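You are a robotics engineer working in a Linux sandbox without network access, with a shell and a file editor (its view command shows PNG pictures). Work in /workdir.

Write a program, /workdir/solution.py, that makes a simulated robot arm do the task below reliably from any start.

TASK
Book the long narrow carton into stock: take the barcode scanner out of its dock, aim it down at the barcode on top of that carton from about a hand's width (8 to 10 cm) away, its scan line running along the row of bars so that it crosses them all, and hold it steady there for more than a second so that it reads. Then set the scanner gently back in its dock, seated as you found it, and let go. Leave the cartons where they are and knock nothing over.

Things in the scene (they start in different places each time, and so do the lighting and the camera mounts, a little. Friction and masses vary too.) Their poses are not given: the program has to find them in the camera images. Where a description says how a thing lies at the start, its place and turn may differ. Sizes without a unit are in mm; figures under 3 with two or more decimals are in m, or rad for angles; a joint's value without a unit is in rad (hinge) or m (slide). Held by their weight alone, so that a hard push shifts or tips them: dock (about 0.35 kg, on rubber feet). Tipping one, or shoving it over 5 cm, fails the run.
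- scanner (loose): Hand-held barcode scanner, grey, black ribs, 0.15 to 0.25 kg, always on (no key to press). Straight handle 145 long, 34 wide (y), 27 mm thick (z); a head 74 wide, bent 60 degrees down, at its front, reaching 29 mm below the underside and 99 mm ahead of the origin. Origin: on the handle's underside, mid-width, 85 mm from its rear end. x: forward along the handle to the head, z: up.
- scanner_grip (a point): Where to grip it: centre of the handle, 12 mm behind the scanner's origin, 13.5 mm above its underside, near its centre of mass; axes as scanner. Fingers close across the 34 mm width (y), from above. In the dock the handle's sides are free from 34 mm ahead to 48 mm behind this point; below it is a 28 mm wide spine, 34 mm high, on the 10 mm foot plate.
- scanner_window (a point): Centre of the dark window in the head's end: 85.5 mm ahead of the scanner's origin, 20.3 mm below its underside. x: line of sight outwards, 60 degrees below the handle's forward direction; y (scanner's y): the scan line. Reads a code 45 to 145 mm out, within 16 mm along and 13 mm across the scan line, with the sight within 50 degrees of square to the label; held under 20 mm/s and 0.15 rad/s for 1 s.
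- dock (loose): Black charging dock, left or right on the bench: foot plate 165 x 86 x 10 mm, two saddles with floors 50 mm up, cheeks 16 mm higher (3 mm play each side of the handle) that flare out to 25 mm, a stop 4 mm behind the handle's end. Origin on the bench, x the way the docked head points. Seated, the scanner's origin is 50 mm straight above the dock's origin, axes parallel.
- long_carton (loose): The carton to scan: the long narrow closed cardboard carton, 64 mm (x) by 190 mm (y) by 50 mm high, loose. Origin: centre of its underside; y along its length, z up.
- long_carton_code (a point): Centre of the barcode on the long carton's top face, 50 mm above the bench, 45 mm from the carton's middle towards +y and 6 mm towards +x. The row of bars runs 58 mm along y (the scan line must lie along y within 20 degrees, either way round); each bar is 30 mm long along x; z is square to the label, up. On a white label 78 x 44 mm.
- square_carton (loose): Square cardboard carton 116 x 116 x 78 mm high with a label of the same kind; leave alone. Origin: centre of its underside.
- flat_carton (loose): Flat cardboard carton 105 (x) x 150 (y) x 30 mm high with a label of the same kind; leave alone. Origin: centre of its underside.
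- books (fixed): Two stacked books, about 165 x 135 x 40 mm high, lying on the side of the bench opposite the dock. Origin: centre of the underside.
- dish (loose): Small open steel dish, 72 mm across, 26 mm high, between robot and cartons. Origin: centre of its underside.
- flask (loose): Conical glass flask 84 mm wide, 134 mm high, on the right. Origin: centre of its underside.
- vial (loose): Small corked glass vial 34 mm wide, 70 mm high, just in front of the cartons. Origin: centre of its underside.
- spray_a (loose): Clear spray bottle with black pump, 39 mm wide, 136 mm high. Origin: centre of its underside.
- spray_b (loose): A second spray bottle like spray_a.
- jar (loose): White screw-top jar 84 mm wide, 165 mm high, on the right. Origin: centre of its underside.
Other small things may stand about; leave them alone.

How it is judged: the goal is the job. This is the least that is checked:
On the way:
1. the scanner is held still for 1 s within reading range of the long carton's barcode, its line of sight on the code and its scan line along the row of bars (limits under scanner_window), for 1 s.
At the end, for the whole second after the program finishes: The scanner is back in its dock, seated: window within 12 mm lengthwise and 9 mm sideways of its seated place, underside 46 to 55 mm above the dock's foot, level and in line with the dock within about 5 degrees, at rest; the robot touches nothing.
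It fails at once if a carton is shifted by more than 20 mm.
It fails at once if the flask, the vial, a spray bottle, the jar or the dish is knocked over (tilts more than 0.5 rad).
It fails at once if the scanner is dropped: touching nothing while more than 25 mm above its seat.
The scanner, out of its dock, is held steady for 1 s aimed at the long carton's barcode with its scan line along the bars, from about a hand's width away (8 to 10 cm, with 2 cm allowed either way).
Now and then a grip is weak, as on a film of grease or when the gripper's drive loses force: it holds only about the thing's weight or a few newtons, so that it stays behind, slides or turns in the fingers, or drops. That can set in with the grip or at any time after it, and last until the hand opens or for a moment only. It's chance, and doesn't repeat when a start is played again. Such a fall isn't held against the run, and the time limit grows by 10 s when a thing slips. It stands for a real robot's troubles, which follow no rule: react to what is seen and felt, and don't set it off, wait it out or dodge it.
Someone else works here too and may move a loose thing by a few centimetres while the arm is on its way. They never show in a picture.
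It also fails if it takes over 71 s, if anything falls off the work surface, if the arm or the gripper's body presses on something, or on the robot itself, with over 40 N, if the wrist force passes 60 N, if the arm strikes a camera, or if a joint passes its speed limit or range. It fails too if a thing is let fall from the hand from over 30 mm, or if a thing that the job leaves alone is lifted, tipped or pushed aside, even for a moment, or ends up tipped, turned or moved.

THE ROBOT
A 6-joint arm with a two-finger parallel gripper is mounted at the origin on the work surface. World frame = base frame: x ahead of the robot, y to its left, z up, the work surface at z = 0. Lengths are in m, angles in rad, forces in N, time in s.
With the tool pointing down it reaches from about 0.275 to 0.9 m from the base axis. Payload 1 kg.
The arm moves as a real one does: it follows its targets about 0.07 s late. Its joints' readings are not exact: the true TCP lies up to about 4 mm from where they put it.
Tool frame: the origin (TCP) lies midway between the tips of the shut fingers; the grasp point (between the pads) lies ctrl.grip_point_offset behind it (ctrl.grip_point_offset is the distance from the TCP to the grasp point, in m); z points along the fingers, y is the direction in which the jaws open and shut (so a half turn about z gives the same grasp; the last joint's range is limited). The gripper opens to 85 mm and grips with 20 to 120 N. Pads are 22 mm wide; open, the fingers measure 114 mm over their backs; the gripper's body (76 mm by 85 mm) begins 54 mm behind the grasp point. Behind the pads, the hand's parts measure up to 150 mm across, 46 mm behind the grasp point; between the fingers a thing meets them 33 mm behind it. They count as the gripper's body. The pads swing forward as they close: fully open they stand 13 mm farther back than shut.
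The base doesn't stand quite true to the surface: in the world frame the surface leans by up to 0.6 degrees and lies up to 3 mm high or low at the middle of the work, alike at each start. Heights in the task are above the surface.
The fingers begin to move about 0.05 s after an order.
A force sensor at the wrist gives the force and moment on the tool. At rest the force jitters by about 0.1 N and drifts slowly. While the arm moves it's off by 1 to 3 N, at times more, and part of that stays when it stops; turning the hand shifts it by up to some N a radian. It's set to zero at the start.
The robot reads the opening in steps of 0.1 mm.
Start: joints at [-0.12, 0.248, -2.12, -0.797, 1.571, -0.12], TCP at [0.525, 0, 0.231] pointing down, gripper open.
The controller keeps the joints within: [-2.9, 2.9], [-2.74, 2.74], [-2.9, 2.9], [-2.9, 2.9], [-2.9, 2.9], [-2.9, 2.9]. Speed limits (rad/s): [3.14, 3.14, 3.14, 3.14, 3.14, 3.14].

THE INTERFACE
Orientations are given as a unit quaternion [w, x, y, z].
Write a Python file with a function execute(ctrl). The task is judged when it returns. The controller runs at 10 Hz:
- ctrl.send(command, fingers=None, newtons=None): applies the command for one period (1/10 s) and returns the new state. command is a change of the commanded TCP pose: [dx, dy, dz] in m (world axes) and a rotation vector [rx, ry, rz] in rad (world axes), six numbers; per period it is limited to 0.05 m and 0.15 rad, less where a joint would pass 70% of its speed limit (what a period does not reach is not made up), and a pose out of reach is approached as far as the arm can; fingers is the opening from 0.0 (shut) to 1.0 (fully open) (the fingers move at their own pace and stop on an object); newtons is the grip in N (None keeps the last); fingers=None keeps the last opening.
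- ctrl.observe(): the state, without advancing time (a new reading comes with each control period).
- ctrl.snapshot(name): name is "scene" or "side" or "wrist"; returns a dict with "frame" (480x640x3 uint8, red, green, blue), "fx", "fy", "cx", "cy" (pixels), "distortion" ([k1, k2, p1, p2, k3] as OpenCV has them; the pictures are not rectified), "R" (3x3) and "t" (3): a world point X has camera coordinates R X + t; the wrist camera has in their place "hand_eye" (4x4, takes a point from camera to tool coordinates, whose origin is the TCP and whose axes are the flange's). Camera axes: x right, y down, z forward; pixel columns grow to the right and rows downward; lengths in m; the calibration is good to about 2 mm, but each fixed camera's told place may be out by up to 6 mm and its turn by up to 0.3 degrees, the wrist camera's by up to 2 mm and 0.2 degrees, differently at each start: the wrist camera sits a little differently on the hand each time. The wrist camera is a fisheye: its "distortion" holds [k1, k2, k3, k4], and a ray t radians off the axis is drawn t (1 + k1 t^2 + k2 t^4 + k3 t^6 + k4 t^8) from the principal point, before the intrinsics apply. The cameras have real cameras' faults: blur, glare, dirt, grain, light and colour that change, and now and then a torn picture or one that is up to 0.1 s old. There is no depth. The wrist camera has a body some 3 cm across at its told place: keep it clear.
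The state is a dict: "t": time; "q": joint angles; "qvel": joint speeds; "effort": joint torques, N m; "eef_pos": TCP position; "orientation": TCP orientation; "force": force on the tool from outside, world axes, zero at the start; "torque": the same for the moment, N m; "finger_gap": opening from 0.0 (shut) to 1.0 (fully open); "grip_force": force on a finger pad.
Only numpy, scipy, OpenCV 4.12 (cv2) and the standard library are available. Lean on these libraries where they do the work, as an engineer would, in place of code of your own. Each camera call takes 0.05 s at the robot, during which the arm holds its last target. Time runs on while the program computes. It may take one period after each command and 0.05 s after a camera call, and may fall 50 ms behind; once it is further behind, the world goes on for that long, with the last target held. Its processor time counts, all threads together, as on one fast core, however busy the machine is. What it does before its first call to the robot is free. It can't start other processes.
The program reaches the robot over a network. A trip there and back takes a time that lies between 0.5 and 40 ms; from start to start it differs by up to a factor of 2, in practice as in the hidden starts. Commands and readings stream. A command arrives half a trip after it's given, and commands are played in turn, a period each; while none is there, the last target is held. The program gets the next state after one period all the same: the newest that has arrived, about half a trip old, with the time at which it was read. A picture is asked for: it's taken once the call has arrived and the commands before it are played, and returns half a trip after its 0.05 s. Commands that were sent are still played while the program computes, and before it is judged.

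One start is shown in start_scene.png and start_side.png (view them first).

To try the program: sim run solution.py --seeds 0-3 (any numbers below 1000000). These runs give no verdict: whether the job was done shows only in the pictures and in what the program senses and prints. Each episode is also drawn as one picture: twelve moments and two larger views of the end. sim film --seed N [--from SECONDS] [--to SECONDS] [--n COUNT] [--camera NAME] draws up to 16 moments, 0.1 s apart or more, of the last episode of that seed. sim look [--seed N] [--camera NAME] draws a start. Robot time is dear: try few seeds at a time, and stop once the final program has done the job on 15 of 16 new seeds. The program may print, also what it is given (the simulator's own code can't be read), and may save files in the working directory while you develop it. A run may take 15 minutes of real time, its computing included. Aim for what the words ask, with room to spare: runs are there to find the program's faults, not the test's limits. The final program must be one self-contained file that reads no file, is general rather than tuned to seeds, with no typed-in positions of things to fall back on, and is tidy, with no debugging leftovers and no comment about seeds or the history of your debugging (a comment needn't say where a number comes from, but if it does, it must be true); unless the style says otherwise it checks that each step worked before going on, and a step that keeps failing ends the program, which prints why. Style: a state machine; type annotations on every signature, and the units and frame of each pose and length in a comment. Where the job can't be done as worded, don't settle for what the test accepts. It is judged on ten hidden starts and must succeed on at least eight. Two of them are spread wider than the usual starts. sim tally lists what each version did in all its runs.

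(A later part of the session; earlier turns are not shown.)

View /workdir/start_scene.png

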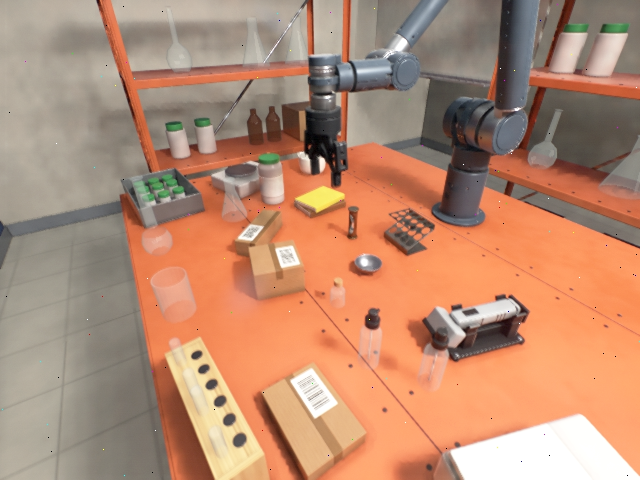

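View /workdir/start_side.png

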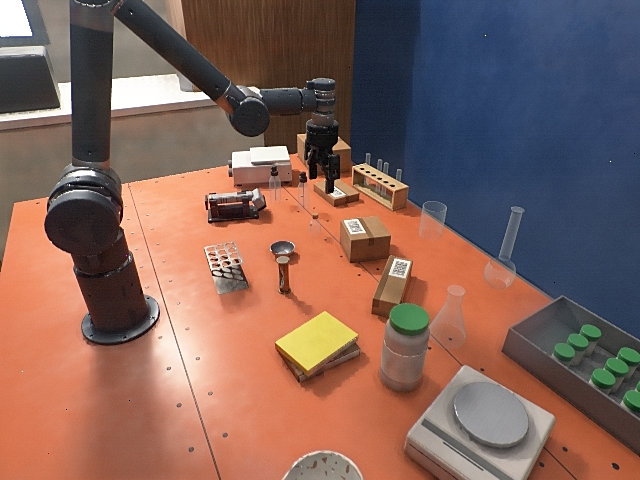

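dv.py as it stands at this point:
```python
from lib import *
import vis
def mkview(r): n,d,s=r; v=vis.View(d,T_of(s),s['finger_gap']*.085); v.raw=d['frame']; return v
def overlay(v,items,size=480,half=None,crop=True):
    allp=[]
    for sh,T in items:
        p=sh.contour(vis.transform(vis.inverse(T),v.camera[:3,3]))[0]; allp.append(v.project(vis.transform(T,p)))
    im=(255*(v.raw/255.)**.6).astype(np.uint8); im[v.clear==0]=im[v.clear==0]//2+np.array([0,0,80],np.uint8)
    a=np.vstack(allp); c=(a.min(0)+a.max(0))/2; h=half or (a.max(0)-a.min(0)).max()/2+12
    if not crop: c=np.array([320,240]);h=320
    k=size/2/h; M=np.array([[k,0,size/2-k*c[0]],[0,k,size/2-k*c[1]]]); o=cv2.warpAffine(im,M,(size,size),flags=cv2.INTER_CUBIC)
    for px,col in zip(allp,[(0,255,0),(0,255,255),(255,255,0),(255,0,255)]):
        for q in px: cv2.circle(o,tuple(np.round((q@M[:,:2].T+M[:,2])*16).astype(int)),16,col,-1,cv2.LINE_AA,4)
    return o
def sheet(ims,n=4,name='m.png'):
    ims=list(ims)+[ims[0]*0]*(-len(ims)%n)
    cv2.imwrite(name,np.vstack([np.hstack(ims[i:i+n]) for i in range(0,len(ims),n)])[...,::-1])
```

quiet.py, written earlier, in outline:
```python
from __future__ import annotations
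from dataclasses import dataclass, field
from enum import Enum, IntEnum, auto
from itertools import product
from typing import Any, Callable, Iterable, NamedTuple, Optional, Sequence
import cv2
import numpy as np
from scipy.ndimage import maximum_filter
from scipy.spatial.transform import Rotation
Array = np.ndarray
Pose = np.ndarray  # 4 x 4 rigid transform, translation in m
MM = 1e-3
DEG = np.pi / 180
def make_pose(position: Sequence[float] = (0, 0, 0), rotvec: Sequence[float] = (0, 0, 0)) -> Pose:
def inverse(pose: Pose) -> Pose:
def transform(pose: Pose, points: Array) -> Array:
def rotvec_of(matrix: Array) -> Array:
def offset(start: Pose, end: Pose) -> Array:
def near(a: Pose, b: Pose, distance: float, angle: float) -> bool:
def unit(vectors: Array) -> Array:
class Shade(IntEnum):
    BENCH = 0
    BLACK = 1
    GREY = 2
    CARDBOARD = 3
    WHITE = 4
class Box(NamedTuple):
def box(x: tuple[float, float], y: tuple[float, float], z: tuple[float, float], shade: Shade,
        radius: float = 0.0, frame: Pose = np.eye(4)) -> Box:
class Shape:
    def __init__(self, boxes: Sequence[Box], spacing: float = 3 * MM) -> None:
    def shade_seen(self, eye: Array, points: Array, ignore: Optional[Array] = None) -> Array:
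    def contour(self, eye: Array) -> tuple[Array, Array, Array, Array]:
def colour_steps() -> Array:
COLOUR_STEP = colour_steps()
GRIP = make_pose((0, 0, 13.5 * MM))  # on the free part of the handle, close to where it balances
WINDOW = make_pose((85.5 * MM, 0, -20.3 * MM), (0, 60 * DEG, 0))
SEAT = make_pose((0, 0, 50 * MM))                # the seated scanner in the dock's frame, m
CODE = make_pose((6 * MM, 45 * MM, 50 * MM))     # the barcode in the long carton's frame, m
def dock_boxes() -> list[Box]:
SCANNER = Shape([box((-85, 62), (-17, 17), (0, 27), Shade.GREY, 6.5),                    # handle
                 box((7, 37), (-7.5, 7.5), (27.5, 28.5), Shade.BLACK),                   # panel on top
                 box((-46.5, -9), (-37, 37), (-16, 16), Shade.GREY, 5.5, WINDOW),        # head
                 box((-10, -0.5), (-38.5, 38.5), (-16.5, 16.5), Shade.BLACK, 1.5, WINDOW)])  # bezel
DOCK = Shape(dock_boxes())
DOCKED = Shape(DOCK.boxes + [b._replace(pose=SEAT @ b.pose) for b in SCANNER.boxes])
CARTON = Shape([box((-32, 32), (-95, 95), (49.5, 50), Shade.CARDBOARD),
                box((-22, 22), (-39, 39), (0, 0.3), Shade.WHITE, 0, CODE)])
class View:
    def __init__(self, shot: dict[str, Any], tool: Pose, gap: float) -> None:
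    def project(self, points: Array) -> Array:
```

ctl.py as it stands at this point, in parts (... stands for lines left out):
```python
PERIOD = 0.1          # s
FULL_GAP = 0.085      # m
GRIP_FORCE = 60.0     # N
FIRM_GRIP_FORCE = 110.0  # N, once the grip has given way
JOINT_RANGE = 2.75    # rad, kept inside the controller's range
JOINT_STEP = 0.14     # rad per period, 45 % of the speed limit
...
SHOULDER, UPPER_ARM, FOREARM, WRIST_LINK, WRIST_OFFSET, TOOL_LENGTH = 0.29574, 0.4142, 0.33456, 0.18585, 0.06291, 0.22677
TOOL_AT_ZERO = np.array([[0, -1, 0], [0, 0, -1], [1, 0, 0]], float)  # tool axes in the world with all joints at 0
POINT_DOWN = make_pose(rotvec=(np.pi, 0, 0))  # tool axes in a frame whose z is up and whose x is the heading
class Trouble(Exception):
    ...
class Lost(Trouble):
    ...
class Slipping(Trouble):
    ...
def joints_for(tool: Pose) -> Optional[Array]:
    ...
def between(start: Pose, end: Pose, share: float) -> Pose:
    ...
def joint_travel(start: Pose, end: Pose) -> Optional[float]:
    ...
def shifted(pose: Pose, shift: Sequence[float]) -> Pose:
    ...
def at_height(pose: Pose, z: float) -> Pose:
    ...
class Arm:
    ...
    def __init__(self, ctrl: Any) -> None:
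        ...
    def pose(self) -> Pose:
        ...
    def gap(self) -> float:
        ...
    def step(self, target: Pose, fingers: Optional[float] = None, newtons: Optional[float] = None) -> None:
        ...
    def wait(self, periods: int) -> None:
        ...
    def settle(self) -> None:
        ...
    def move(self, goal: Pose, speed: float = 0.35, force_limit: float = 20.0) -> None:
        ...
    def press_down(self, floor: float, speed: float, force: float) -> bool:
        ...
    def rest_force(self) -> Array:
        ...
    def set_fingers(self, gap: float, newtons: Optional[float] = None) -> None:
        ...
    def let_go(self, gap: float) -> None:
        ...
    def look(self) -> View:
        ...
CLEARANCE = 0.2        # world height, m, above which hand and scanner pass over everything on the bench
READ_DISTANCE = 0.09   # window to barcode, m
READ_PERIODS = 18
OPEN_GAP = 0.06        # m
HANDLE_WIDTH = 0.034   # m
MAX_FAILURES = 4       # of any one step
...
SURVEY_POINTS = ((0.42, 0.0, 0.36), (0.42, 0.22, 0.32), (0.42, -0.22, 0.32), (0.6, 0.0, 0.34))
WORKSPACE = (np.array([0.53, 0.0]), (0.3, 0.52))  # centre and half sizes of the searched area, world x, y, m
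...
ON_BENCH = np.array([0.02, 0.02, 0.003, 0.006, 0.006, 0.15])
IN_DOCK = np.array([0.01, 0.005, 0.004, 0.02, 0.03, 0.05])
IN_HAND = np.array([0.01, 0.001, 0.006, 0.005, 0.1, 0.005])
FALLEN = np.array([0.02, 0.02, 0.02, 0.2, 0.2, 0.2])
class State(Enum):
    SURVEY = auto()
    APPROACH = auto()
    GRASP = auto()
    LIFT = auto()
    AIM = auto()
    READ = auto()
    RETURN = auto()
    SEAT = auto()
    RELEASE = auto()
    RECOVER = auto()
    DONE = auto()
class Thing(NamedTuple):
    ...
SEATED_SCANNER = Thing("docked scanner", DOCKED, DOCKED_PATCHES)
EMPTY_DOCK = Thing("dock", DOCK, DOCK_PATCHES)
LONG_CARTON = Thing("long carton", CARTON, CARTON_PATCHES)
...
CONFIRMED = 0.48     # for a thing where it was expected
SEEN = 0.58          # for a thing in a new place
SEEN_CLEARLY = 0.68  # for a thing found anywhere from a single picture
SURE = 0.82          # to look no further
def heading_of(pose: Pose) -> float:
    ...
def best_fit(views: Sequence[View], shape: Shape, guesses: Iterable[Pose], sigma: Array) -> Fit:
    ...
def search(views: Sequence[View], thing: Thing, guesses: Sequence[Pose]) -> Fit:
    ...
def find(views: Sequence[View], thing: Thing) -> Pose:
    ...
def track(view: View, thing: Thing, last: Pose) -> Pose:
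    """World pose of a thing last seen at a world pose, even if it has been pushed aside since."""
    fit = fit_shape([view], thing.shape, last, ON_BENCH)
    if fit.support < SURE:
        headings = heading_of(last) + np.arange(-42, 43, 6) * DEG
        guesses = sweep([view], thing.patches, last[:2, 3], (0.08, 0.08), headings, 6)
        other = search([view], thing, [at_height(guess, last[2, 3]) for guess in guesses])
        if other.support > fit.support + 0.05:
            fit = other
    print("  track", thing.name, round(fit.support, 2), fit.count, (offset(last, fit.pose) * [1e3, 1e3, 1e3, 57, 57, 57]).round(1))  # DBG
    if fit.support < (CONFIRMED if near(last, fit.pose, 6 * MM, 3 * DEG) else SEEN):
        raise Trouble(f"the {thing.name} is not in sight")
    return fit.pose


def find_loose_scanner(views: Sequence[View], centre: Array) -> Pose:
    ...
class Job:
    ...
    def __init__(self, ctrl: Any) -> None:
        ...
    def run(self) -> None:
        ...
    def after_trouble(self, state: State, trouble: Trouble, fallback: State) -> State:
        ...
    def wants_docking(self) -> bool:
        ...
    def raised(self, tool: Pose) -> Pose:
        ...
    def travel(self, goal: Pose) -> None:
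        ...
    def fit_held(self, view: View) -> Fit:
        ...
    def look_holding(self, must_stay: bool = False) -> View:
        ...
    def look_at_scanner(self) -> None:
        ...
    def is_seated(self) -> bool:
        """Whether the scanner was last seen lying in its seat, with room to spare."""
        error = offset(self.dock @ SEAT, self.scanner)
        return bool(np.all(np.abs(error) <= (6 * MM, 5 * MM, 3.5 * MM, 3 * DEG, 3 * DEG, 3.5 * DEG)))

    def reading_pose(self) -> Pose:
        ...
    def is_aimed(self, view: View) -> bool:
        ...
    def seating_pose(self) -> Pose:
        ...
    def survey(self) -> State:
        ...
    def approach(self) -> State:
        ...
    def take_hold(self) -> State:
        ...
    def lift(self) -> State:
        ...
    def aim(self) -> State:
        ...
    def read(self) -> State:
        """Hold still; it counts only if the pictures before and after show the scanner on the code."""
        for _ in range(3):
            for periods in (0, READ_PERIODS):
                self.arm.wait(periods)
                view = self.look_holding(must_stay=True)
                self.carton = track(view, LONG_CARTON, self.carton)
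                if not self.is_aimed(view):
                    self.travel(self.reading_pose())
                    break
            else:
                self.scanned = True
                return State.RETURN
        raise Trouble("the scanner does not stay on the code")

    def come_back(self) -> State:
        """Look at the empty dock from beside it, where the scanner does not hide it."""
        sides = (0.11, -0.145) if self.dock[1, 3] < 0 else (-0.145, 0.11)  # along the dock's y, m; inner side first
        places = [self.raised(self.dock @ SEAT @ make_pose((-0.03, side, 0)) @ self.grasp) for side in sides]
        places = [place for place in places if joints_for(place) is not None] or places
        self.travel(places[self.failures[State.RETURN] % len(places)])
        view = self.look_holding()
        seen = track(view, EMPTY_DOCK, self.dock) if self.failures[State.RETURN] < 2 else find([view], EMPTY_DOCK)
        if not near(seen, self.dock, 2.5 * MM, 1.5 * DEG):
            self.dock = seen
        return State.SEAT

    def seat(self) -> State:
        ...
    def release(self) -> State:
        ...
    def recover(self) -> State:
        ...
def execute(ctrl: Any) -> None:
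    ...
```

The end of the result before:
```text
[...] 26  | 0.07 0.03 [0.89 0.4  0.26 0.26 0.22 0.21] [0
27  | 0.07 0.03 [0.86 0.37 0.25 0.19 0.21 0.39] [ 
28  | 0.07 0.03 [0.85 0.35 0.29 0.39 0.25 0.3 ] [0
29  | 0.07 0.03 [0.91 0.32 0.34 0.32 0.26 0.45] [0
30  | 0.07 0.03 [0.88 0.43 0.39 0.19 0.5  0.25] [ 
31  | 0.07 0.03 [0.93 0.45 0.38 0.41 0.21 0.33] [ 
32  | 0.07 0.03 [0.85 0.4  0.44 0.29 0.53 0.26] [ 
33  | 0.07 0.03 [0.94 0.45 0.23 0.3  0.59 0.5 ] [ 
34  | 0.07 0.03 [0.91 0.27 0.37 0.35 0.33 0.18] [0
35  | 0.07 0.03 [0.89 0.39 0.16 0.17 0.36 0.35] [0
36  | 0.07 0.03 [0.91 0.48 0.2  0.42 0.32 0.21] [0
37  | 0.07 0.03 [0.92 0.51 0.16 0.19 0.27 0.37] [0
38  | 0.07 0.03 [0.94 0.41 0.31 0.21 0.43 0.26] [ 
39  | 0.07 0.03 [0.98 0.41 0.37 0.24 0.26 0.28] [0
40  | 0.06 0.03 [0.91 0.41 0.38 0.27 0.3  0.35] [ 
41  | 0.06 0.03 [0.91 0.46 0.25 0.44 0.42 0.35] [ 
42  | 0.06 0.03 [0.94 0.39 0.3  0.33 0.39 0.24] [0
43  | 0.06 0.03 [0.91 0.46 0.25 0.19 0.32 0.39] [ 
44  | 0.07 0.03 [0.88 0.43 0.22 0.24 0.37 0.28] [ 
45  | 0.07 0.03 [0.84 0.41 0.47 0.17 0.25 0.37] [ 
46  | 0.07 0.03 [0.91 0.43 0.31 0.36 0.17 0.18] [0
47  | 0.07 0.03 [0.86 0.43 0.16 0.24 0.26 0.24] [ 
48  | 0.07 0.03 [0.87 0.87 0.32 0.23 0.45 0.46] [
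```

```bash
cd /workdir; cat > t9.py <<'E'
from dv import *
from quiet import *
held=inverse(GRIP@POINT_DOWN@make_pose((0,0,.0167))); ims=[];U=np.array([1e3,1e3,1e3,57,57,57])
rec,log=pickle.load(open(f'data/run_003_95ec.pkl','rb')); V=[mkview(r) for r in rec]
T=find(V[:2],LONG_CARTON)
for i in (6,7):
  v=V[i]; v.hide(SCANNER.boxes,v.tool@held)
  for d in ((0,0,0),(.03,0,0),(0,.03,0),(-.02,-.02,0)):
    e=track(v,LONG_CARTON,T@make_pose(d)); print(offset(T@CODE,e@CODE)*U,fit_shape([v],CARTON,e,ON_BENCH).support); ims.append(overlay(v,[(CARTON,e)]))
sheet(ims)
E
python3 t9.py
```

View /workdir/m.png

```text
[-1.1353 -0.7441 -0.2887  0.0257 -0.0011 -0.0589] 0.7330839529987406
[-1.1603 -0.7432 -0.1994  0.0566  0.0549 -0.0517] 0.7329881039347976
[-1.1507 -0.7487 -0.2262  0.0565  0.0542 -0.0512] 0.7330020216212643
[-1.1536 -0.7469 -0.2176  0.0567  0.0545 -0.0515] 0.7330365833703599
[-0.6425 -0.8275  0.0755  0.051  -0.0023 -0.2157] 0.7293152063703737
[16.8954 -0.9088 -0.248   0.0188 -0.008   0.0865] 0.6701055180326678
Traceback (most recent call last):
  File "/workdir/t9.py", line 9, in <module>
    e=track(v,LONG_CARTON,T@make_pose(d)); print(offset(T@CODE,e@CODE)*U,fit_shape([v],CARTON,e,ON_BENCH).support); ims.append(overlay(v,[(CARTON,e)]))
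  File "/workdir/quiet.py", line 655, in track
    raise Trouble(f"the {thing.name} is not in sight")
quiet.Trouble: the long carton is not in sight
```

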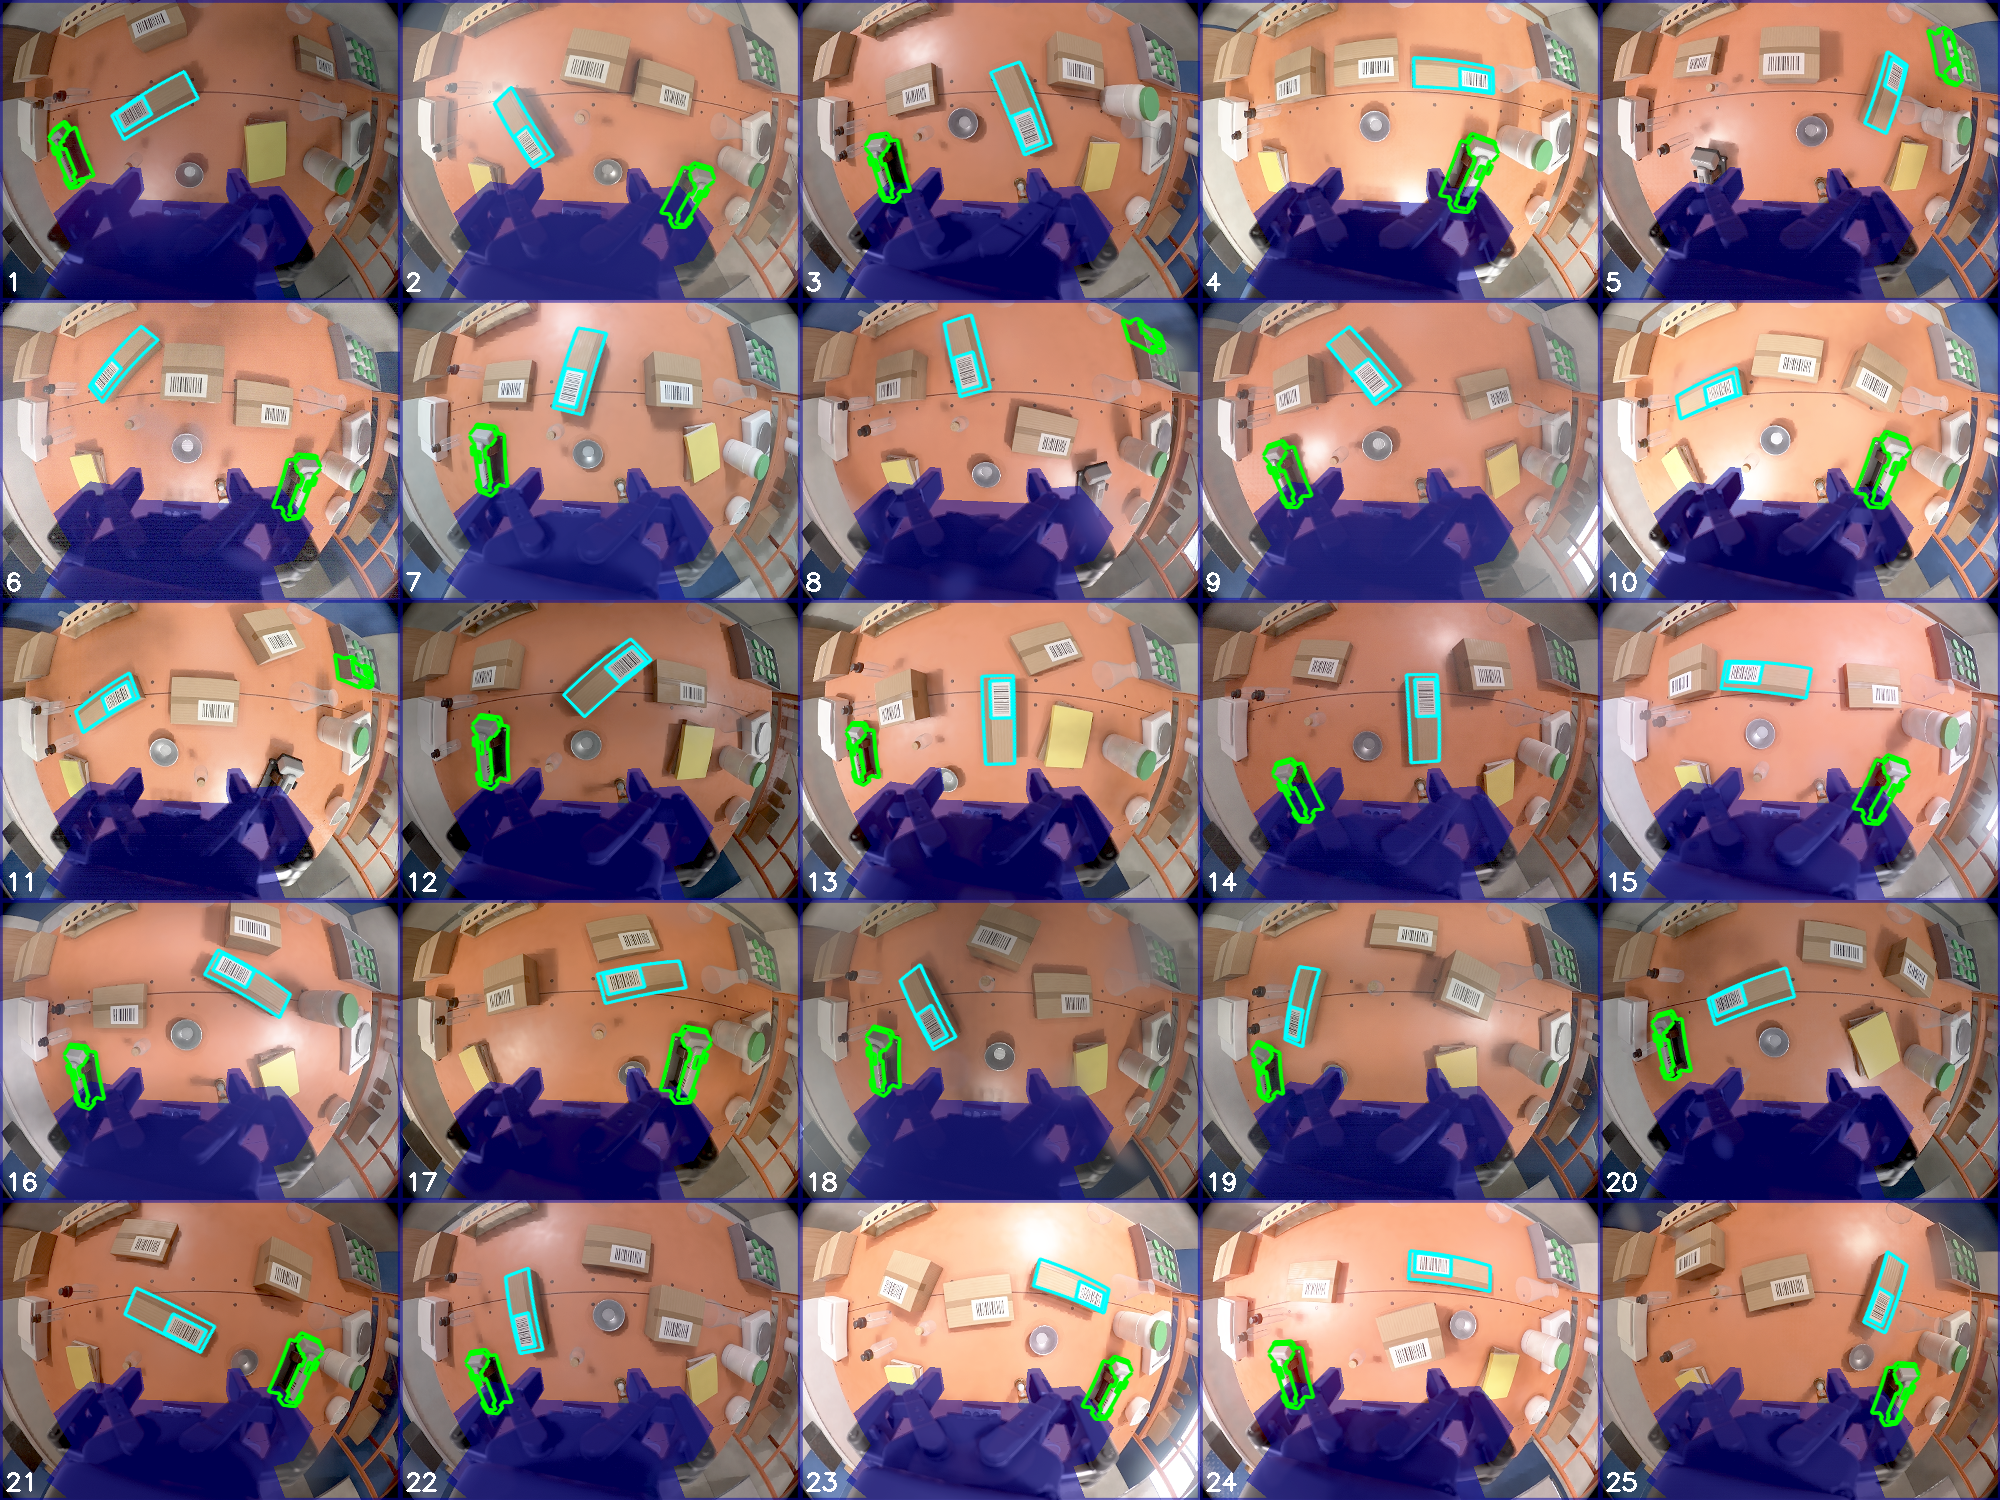

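```bash
cd /workdir; python3 - <<'E'
s=open('ctl.py').read()
def rep(a,b):
    global s
    assert s.count(a)==1,(a,s.count(a)); s=s.replace(a,b)
rep("if other.support > fit.support + 0.05:","if other.support > fit.support + (0.1 if near(last, fit.pose, 6 * MM, 3 * DEG) else 0.0):")
rep('''                self.carton = track(view, LONG_CARTON, self.carton)
                if not''','''                before, self.carton = self.carton, track(view, LONG_CARTON, self.carton)
                if not near(before, self.carton, 8 * MM, 4 * DEG):
                    raise Trouble("the carton has moved")
                if not''')
rep("(0.11, -0.145) if self.dock[1, 3] < 0 else (-0.145, 0.11)","(0.125, -0.16) if self.dock[1, 3] < 0 else (-0.16, 0.125)")
rep("make_pose((-0.03, side, 0))","make_pose((-0.015, side, 0))")
open('ctl.py','w').write(s)
E
cat vis.py ctl.py > full.py; cat full.py rec.py > dev.py
cat > weak.py <<'E'


_step=Arm.step; _aim=Job.aim; _cb=Job.come_back; _lg=Arm.let_go
_D={'t':None,'on':False,'over':False,'f':None,'moved':False}
def _a(self):
    if _D['t'] is None:
        _D['t']=self.arm.state['t']+WHEN; self.carton=self.carton@make_pose((.02,-.03,0),(0,0,.15))
    return _aim(self)
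def _c(self):
    if not _D['moved']: _D['moved']=True; self.dock=self.dock@make_pose((.025,.02,0),(0,0,-.12))
    return _cb(self)
def _l(self,gap):
    if _D['on']: _D['over']=True
    _lg(self,gap)
def _s(self,target,fingers=None,newtons=None):
    if _D['t'] is not None and self.state['t']>=_D['t'] and not _D['over']:
        if not _D['on']: _D['on']=True; _D['f']=self.state['finger_gap']; _D['n']=0
        g=self.state['grip_force']; _D['n']+=1
        if _D['n']%2: _D['f']+=0.003 if g>8 else 0.001 if g>2 else 0
        print('w',round(self.state['t'],1),round(_D['f'],4),round(self.gap*1e3,1),round(g,1),self.state['torque'].round(2))
        if g<=2 or _D['n']>24: _D['over']=True; fingers=0.0; newtons=60
        else: fingers=_D['f']; newtons=20
        change = np.r_[target[:3, 3] - self.target[:3, 3], rotvec_of(target @ inverse(self.target))]
        self.state = self.ctrl.send(change, fingers=fingers, newtons=newtons); self.target = target
        return
    _step(self,target,fingers,newtons)
Job.aim=_a; Arm.step=_s; Job.come_back=_c; Arm.let_go=_l
E
(cat full.py; echo "WHEN=1.5"; cat weak.py rec.py) > devweak.py; sim run devweak.py --seeds 3 | grep -v -e "in dock" -e "track docked"
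```

```text
seed 3: ran (28.25 s, 2.47 s of it while the program computed)
  peaks (forces smoothed over 0.04 s; joint_speed as a share of its limit): {'wrist_N': 3.12, 'joint_speed': 0.33}
  printed:
    data/run_013_2403.pkl
    0.5 SURVEY
      find docked scanner 0.87 717 [0.438, 0.319, 0.002, -0.002, -0.002, 0.058]
      find long carton 0.92 500 [0.584, -0.062, 0.001, -0.001, -0.0, 1.965]
    3.6 APPROACH
    7.0 GRASP
    8.8 LIFT
      held 0.9 133 [-0.6  0.2 -2.2  0.3  1.3 -0.1] 66 [ 0.1  0.  -2. ]
    9.8 AIM
    w 11.4 0.3902 32.9 66.0 [0.12 0.02 0.01]
    w 11.5 0.3902 32.9 66.0 [ 0.06 -0.01 -0.01]
    w 11.6 0.3932 32.9 66.0 [-0.   -0.08 -0.01]
    w 11.7 0.3932 33.4 30.2 [-0.09 -0.14  0.  ]
    w 11.8 0.3962 33.5 23.8 [-0.18 -0.2  -0.01]
    w 11.9 0.3962 33.7 9.9 [-0.28 -0.2   0.01]
    w 12.0 0.3992 33.7 9.4 [-0.39 -0.25  0.02]
    w 12.1 0.3992 33.9 0.2 [-0.36 -0.18  0.03]
    12.3 s, AIM: the scanner slipped out of the fingers.
    12.3 RECOVER
      loose 0.84 419 [0.512 0.114 0.028] [ 90.  -9. -68.]
    16.4 s, RECOVER: the scanner has fallen over and cannot be gripped across its handle.
    16.4 RECOVER
      loose 0.87 490 [0.511 0.114 0.025] [ 90.  -7. -68.]
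    19.6 s, RECOVER: the scanner has fallen over and cannot be gripped across its handle.
    19.6 RECOVER
      loose 0.86 500 [0.512 0.114 0.025] [ 90.  -8. -68.]
    23.0 s, RECOVER: the scanner has fallen over and cannot be gripped across its handle.
    23.0 RECOVER
      loose 0.86 501 [0.511 0.115 0.021] [ 91.  -7. -67.]
    26.5 s, RECOVER: the scanner has fallen over and cannot be gripped across its handle.
    Giving up: RECOVER failed 4 times.
    The job is not done (26.5 s).
seed 3 drawn, picture: /workdir/pics/film_16_3.png
1 run
```

```bash
cd /workdir; cat > turn.py <<'E'


_th=Job.take_hold; _lift=Job.lift; _aim=Job.aim; _cb=Job.come_back
_D={'n':0,'moved':False,'c':False}
def _t(self):
    if _D['n']: return _th(self)
    g=self.grasp; pitch=(30 if self.dock[1,3]>0 else -25)*DEG
    self.grasp=GRIP@make_pose((-.004,0,.007),(0,-pitch,0))@inverse(GRIP)@g
    self.arm.move(self.scanner@make_pose((0,0,.055))@self.grasp)
    self.arm.move(self.scanner@self.grasp,.1); self.arm.set_fingers(0.,60.); self.arm.holding=True
    self.grasp=g; self.held=inverse(g); return State.LIFT
def _l(self):
    if _D['n']: return _lift(self)
    _D['n']=1; self.arm.move(shifted(self.arm.target,(0,0,.2))); return State.AIM
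def _a(self):
    if not _D['c']: _D['c']=True; self.carton=self.carton@make_pose((.02,-.03,0),(0,0,.15))
    return _aim(self)
def _c(self):
    if not _D['moved']: _D['moved']=True; self.dock=self.dock@make_pose((.025,.02,0),(0,0,-.12))
    return _cb(self)
Job.take_hold=_t; Job.lift=_l; Job.aim=_a; Job.come_back=_c
E
cat full.py turn.py rec.py > devturn.py; sim run devturn.py --seeds 3,6 
```

```text
seed 3: ran (50.93 s, 2.15 s of it while the program computed)
  peaks (forces smoothed over 0.04 s; joint_speed as a share of its limit): {'wrist_N': 3.44, 'joint_speed': 0.44}
  printed:
    data/run_014_c1f3.pkl
    0.5 SURVEY
      find docked scanner 0.87 717 [0.438, 0.319, 0.002, -0.002, -0.002, 0.058]
      find long carton 0.92 500 [0.584, -0.062, 0.001, -0.001, -0.0, 1.965]
    3.5 APPROACH
      track docked scanner 0.93 339 [-2.2  0.3 -1.7  0.3  0.  -0.6]
      in dock 0.94 0.96 150 [ 0.2 -0.4 -0.5 -0.1 -0.2 -0.1]
      track docked scanner 0.91 292 [-0.  -0.6  0.1  0.2 -0.1 -0.1]
      in dock 0.91 0.96 74 [-0.  -0.2  0.  -0.3 -0.2  0. ]
    7.0 GRASP
    9.4 LIFT
    10.6 AIM
      held 0.78 128 [-0.4 -0.  -8.7  0.  28.6 -0. ] 63 [ 0.  -0.8 -2.3]
    13.4 s, AIM: the scanner shifted in the fingers.
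    13.4 RETURN
      held 0.95 128 [-0.4  0.  -8.7  0.  28.3 -0. ] 112 [ 0.4 -0.2 -2.1]
      track dock 0.91 194 [-21.6 -22.1   0.6  -0.4   0.1   7.7]
    15.8 SEAT
      held 0.93 128 [-0.5 -0.  -8.8  0.  28.4  0. ] 112 [ 0.1  0.  -2.3]
      lastlook 0.98 38 [-1.8 -0.4 -0.1  0.  -0.  -1. ]
      seat dz True -0.2 [-0.  -0.2  0.2]
    21.4 RELEASE
      track docked scanner 0.92 345 [-0.3  0.1 -0.2 -0.1  0.  -0.2]
      in dock 0.93 0.95 143 [ 0.9  0.5  0.5 -0.2  0.   0.6]
    24.4 APPROACH
      track docked scanner 0.92 352 [ 1.2  0.4  1.2 -0.1  0.   0.5]
      in dock 0.94 0.95 166 [ 0.7  0.6 -0.9 -0.  -0.2  0.5]
      track docked scanner 0.89 254 [ 0.3 -0.1  0.5 -0.1 -0.   0.5]
      in dock 0.9 0.95 75 [-0.   0.1 -0.6  0.1 -0.3  0.1]
    26.9 GRASP
      track docked scanner 0.8 218 [ 0.1 -0.5  0.5 -0.1 -0.   0.1]
      in dock 0.9 0.93 48 [-0.1  0.3 -1.2  0.2 -0.7 -0. ]
    29.2 LIFT
      held 0.9 133 [-0.2 -0.1 -1.3  0.  -0.7  0.1] 63 [ 0.  -0.2 -2. ]
    30.0 AIM
      held 0.83 133 [ 0.  -0.3 -0.1  0.1 -0.5  0.1] 63 [ 0.2  0.1 -2. ]
      find long carton 0.88 118 [0.584, -0.062, 0.001, -0.0, -0.0, 1.966]
      held 0.86 133 [-0.2 -0.1 -1.2  0.  -0.8  0.1] 63 [ 0.7 -0.4 -1.7]
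      track long carton 0.92 250 [-0.8  0.4 -1.3 -0.   0.  -0.3]
    36.2 READ
      held 0.88 133 [-0.3 -0.1 -1.5  0.  -0.9  0. ] 63 [ 0.3 -0.4 -1.8]
      track long carton 0.95 165 [-0.   0.2  0.3 -0.   0.   0. ]
      aim [91.3 -0.9 -0.8] 0.2 lean 0.2 [-0.32  0.36 -1.94 -0.37  1.96  0.79]
      held 0.88 133 [-0.3 -0.1 -1.5  0.  -0.9  0.1] 63 [ 0.  -0.4 -1.9]
      track long carton 0.95 165 [-0.  0.  0. -0.  0. -0.]
      aim [90.9 -0.6 -0.6] 0.2 lean 0.1 [-0.32  0.36 -1.94 -0.37  1.96  0.79]
    38.7 RETURN
      held 0.84 133 [-0.2 -0.2 -0.5  0.1 -0.4  0.1] 63 [ 0.1 -0.4 -2. ]
      track dock 0.92 238 [ 0.5  0.6 -0.7  0.1 -0.1  0.2]
    41.8 SEAT
      held 0.91 133 [-0.1 -0.1 -1.   0.  -0.6  0.1] 63 [-0.   0.1 -2. ]
      lastlook 0.96 26 [ 0.   0.5 -0.  -0.   0.  -0.9]
      seat dz True -0.9 [-0.5 -0.3  1.4]
    47.4 RELEASE
      track docked scanner 0.92 347 [ 0.   0.7 -0.9  0.1  0.  -0.2]
      in dock 0.92 0.93 148 [ 1.1  0.2  0.7 -0.1  0.1  0.6]
    Scanner held on the barcode and seated again (49.6 s).
seed 6: ran (50.48 s, 2.27 s of it while the program computed)
  peaks (forces smoothed over 0.04 s; joint_speed as a share of its limit): {'wrist_N': 4.29, 'joint_speed': 0.41}
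  printed:
    data/run_014_70ab.pkl
    0.5 SURVEY
      find docked scanner 0.88 691 [0.379, -0.304, -0.002, 0.002, -0.002, -0.082]
      find long carton 0.95 500 [0.7, 0.167, 0.003, -0.0, 0.0, 0.753]
    3.5 APPROACH
      track docked scanner 0.94 384 [ 1.1 -2.1  0.4 -0.   0.1  0.3]
      in dock 0.88 0.98 152 [-0.8  0.4 -2.3  0.2 -0.  -0.1]
      track docked scanner 0.86 266 [-1.5  0.4 -1.4  0.  -0.  -0.1]
      in dock 0.79 0.97 72 [-0.  -0.1 -0.6 -0.3 -0.2  0. ]
    7.1 GRASP
    9.3 LIFT
    10.4 AIM
      held 0.79 153 [  6.2  -0.8  -4.    0.  -23.8   0. ] 60 [-1.  -0.3 -2. ]
    13.6 s, AIM: the scanner shifted in the fingers.
    13.6 RETURN
      held 0.84 152 [  6.1  -0.7  -3.7   0.  -23.5   0.1] 113 [-0.   0.3 -1.6]
      track dock 0.95 251 [-22.5 -22.4  -1.4  -0.1  -0.1   6.6]
    15.8 SEAT
      held 0.83 152 [  6.   -0.8  -3.6   0.  -23.4   0.1] 113 [-0.2  0.2 -1.3]
      lastlook 0.98 28 [-0.1 -0.4  0.   0.   0.   0.7]
      seat dz True 2.7 [-0.1  0.9  2.5]
    20.8 RELEASE
      track docked scanner 0.94 328 [ 0.3 -0.5  1.6  0.   0.1  0.3]
      in dock 0.93 0.96 124 [-1.4 -0.1 -1.7 -0.2  0.6 -0.2]
    22.9 APPROACH
      track docked scanner 0.96 341 [-1.1 -0.3 -1.3 -0.1  0.  -0.2]
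      in dock 0.93 0.98 154 [-0.7  0.1 -1.8 -0.3 -0.1  0. ]
      track docked scanner 0.88 257 [-1.3  0.5 -1.  -0.1 -0.  -0.1]
      in dock 0.79 0.97 72 [-0.  -0.  -0.6 -0.2 -0.2 -0.1]
    25.6 GRASP
      track docked scanner 0.79 237 [ 0.1  0.1 -0.2 -0.  -0.   0. ]
      in dock 0.75 0.94 40 [-0.1 -0.1 -0.2 -0.2 -0.3 -0. ]
    27.9 LIFT
      held 0.84 134 [-0.6 -0.6 -1.  -0.1 -0.8 -0. ] 62 [ 0.1 -0.1 -1.9]
    28.8 AIM
      held 0.89 134 [-0.5 -0.6 -0.7 -0.  -1.   0. ] 62 [-0.2  0.2 -1.4]
      find long carton 0.94 250 [0.701, 0.168, 0.002, -0.0, -0.0, 0.756]
      held 0.88 134 [-0.5 -0.7 -0.9 -0.1 -0.9 -0. ] 62 [-0.9 -0.1 -1.7]
      track long carton 0.88 207 [-0.6  0.8 -0.8  0.  -0.  -0.1]
    35.6 READ
      held 0.84 134 [-0.5 -0.7 -0.9 -0.  -0.8 -0. ] 62 [-0.9  0.  -1.3]
      track long carton 0.89 169 [-0.3 -0.   0.1 -0.  -0.   0. ]
      aim [90.1  0.5 -1. ] 0.0 lean 0.0 [ 0.24  0.71 -1.26  0.07  1.32 -0.45]
      held 0.88 134 [-0.6 -0.6 -0.8 -0.  -0.8 -0. ] 62 [-1.  -0.1 -1.9]
      track long carton 0.93 169 [-0.  -0.  -0.1 -0.  -0.   0. ]
      aim [89.9  0.2 -0.9] 0.1 lean 0.1 [ 0.24  0.71 -1.26  0.07  1.32 -0.45]
    38.1 RETURN
      held 0.86 134 [-0.6 -0.6 -1.  -0.  -1.   0.1] 62 [ 0.1  0.2 -1.7]
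      track dock 0.97 227 [ 0.3  0.1 -0.5  0.  -0.1 -0.3]
    41.6 SEAT
      held 0.88 134 [-0.6 -0.6 -0.5 -0.1 -0.7 -0. ] 62 [ 0.3 -0.2 -1.4]
      lastlook 0.99 32 [ 0.  -0.   0.4 -0.  -0.   0.2]
      seat dz True -0.3 [-1.   0.5  3.2]
    47.0 RELEASE
      track docked scanner 0.93 353 [ 1.5 -0.6  0.   0.5  0.1 -0.2]
      in dock 0.9 0.97 122 [-0.2 -0.9 -1.9 -0.   0.2 -0.3]
    Scanner held on the barcode and seated again (49.1 s).
seed 3 drawn, picture: /workdir/pics/film_18_3.png
seed 6 drawn, picture: /workdir/pics/film_18_6.png
2 run
```

```bash
cd /workdir; sed -i 's/(6 \* MM, 5 \* MM, 3.5 \* MM, 3 \* DEG, 3 \* DEG, 3.5 \* DEG)/(6 * MM, 5 * MM, 4.5 * MM, 3 * DEG, 2.5 * DEG, 3.5 * DEG)/' ctl.py; cat vis.py ctl.py > full.py; cat full.py rec.py > dev.py; sim run dev.py --seeds 100-107 > b1.txt; grep -v -E "^ +(held|in dock|track|lastlook|[0-9.]+ [A-Z]+$)|printed|drawn" b1.txt; echo; grep -E "^seed .*ran|track|in dock" b1.txt | python3 -c "
import sys,re
last=''
for l in sys.stdin:
    if l.startswith('seed'): print(last,l[:9]); continue
    if 'in dock' in l: last=l; continue
    v=[float(x) for x in re.findall(r'-?\d+\.\d*',l)]
    if v[0]<.72 or max(map(abs,v[1:]))>4: print(l,end='')
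print(last)"
```

```text
seed 100: ran (30.45 s, 1.11 s of it while the program computed)
  peaks (forces smoothed over 0.04 s; joint_speed as a share of its limit): {'wrist_N': 3.18, 'joint_speed': 0.28}
    data/run_016_6178.pkl
      find docked scanner 0.85 793 [0.37, -0.39, -0.003, 0.003, -0.002, -0.29]
      find long carton 0.96 500 [0.577, 0.276, 0.002, -0.001, 0.0, 0.978]
      aim [90.1  0.7 -0.9] 0.1 lean 0.1 [ 0.45  0.54 -1.57 -0.07  1.31 -0.46]
      aim [89.8  0.4 -0.8] 0.1 lean 0.1 [ 0.45  0.54 -1.57 -0.07  1.31 -0.46]
      seat dz True -0.4 [-0.4  0.6  1.6]
    Scanner held on the barcode and seated again (29.1 s).
seed 101: ran (27.92 s, 1.07 s of it while the program computed)
  peaks (forces smoothed over 0.04 s; joint_speed as a share of its limit): {'wrist_N': 3.18, 'joint_speed': 0.26}
    data/run_016_a4ab.pkl
      find docked scanner 0.92 723 [0.39, 0.429, 0.002, -0.002, -0.003, 0.064]
      find long carton 0.86 500 [0.549, 0.137, 0.002, 0.0, -0.002, -0.874]
      aim [90.2 -0.8 -0.4] 0.1 lean 0.0 [ 0.1   0.48 -1.77 -0.37  2.    0.9 ]
      aim [90.1 -0.6 -0.3] 0.1 lean 0.1 [ 0.1   0.48 -1.77 -0.37  2.    0.9 ]
      seat dz True -0.4 [-0.9 -0.4  0.9]
    Scanner held on the barcode and seated again (26.6 s).
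seed 102: ran (27.18 s, 1.16 s of it while the program computed)
  peaks (forces smoothed over 0.04 s; joint_speed as a share of its limit): {'wrist_N': 3.34, 'joint_speed': 0.39}
    data/run_016_5588.pkl
      find docked scanner 0.86 763 [0.465, -0.222, -0.003, 0.003, -0.001, -0.13]
      find long carton 0.9 500 [0.621, -0.008, -0.001, 0.0, -0.001, 2.521]
      aim [90.5 -0.6 -0.8] 0.0 lean 0.0 [-0.21  0.47 -1.69 -0.09  1.78  0.36]
      aim [90.2  0.2 -0.8] 0.1 lean 0.1 [-0.21  0.47 -1.69 -0.09  1.78  0.36]
      seat dz True -0.9 [-0.1  0.3  0.9]
    Scanner held on the barcode and seated again (25.8 s).
seed 103: ran (29.25 s, 1.5 s of it while the program computed)
  peaks (forces smoothed over 0.04 s; joint_speed as a share of its limit): {'wrist_N': 7.67, 'joint_speed': 0.35}
    data/run_016_5a63.pkl
      find docked scanner 0.91 433 [0.349, 0.269, 0.001, -0.002, -0.0, 0.22]
      find long carton 0.85 500 [0.661, -0.116, 0.001, -0.0, 0.0, -2.784]
      aim [90.2  0.7 -1. ] 0.2 lean 0.0 [-0.29  0.68 -1.34 -0.02  1.27 -0.58]
      aim [89.8  0.4 -0.7] 0.2 lean 0.1 [-0.29  0.68 -1.34 -0.02  1.27 -0.58]
      seat dz True 0.0 [-2.  -1.1  7. ]
    Scanner held on the barcode and seated again (27.9 s).
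seed 104: ran (27.67 s, 1.04 s of it while the program computed)
  peaks (forces smoothed over 0.04 s; joint_speed as a share of its limit): {'wrist_N': 3.77, 'joint_speed': 0.38}
    data/run_020_bdbd.pkl
      find docked scanner 0.85 697 [0.459, -0.172, -0.0, 0.002, -0.001, -0.23]
      find long carton 0.84 500 [0.633, 0.12, 0.003, 0.0, 0.001, 0.217]
      aim [90.   0.  -1.3] 0.1 lean 0.0 [ 0.16  0.61 -1.41  0.08  1.55 -0.05]
      aim [89.6 -0.  -0.7] 0.1 lean 0.2 [ 0.16  0.61 -1.41  0.08  1.55 -0.05]
      seat dz True -0.7 [-0.8  0.3  2.6]
    Scanner held on the barcode and seated again (26.3 s).
seed 105: ran (29.67 s, 1.44 s of it while the program computed)
  peaks (forces smoothed over 0.04 s; joint_speed as a share of its limit): {'wrist_N': 3.34, 'joint_speed': 0.3}
    data/run_020_37b3.pkl
      find docked scanner 0.91 667 [0.401, -0.25, -0.002, 0.002, -0.002, 0.0]
      find long carton 0.89 500 [0.668, 0.264, 0.002, -0.001, -0.005, 2.723]
      aim [89.5 -0.7 -1.1] 0.1 lean 0.1 [ 0.2   0.64 -1.41 -0.04  1.87  0.56]
      aim [89.2 -0.6 -0.6] 0.1 lean 0.1 [ 0.2   0.64 -1.41 -0.04  1.87  0.56]
      seat dz True -0.6 [-0.5  0.1  1.5]
    Scanner held on the barcode and seated again (28.3 s).
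seed 106: ran (28.65 s, 1.61 s of it while the program computed)
  peaks (forces smoothed over 0.04 s; joint_speed as a share of its limit): {'wrist_N': 3.38, 'joint_speed': 0.32}
    data/run_020_3478.pkl
      find docked scanner 0.89 578 [0.357, 0.322, 0.002, -0.001, -0.003, -0.017]
      find long carton 0.96 500 [0.669, 0.251, 0.003, -0.003, -0.001, 2.016]
      aim [91.2 -0.9 -0.7] 0.2 lean 0.1 [ 0.2   0.59 -1.69 -0.57  2.08  1.29]
      aim [91.1 -0.8 -0.2] 0.1 lean 0.1 [ 0.2   0.59 -1.69 -0.57  2.08  1.29]
      seat dz True -0.7 [-0.8 -0.4  1.2]
    Scanner held on the barcode and seated again (27.3 s).
seed 107: ran (28.69 s, 1.56 s of it while the program computed)
  peaks (forces smoothed over 0.04 s; joint_speed as a share of its limit): {'wrist_N': 3.12, 'joint_speed': 0.28}
    data/run_020_0854.pkl
      find docked scanner 0.87 732 [0.401, -0.292, -0.004, 0.002, -0.004, 0.134]
      find long carton 0.92 500 [0.603, -0.103, -0.001, 0.0, -0.002, 1.416]
      aim [89.9  0.7 -0.9] 0.0 lean 0.1 [-0.19  0.48 -2.06 -0.99  1.06 -1.61]
      aim [89.9  0.5 -0.5] 0.1 lean 0.1 [-0.19  0.48 -2.06 -0.99  1.06 -1.61]
      seat dz True 0.6 [-0.3  1.4  1.9]
    Scanner held on the barcode and seated again (27.3 s).
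8 run

 seed 100:
      in dock 0.95 0.95 124 [ 0.3 -0.5 -1.   0.   0.3 -0.4]
 seed 101:
      in dock 0.93 0.86 136 [ 0.5 -0.3  0.1 -0.2  0.3 -0.1]
 seed 102:
      in dock 0.92 0.96 126 [-0.1 -0.5 -1.5 -0.3  0.  -0.1]
 seed 103:
      in dock 0.91 0.95 129 [-0.7 -0.9 -1.8 -0.3  0.2  0.1]
 seed 104:
      in dock 0.94 0.97 125 [ 0.1 -0.3 -1.  -0.1  0.2 -0.1]
 seed 105:
      in dock 0.93 0.97 125 [ 0.6 -2.  -0.8 -0.1  0.1 -0.2]
 seed 106:
      in dock 0.91 0.97 128 [-0.3  0.2 -0.5 -0.2  0.3  0. ]
 seed 107:
      in dock 0.93 0.96 122 [-0.9 -1.4 -2.1 -0.1  0.3 -0.2]
```

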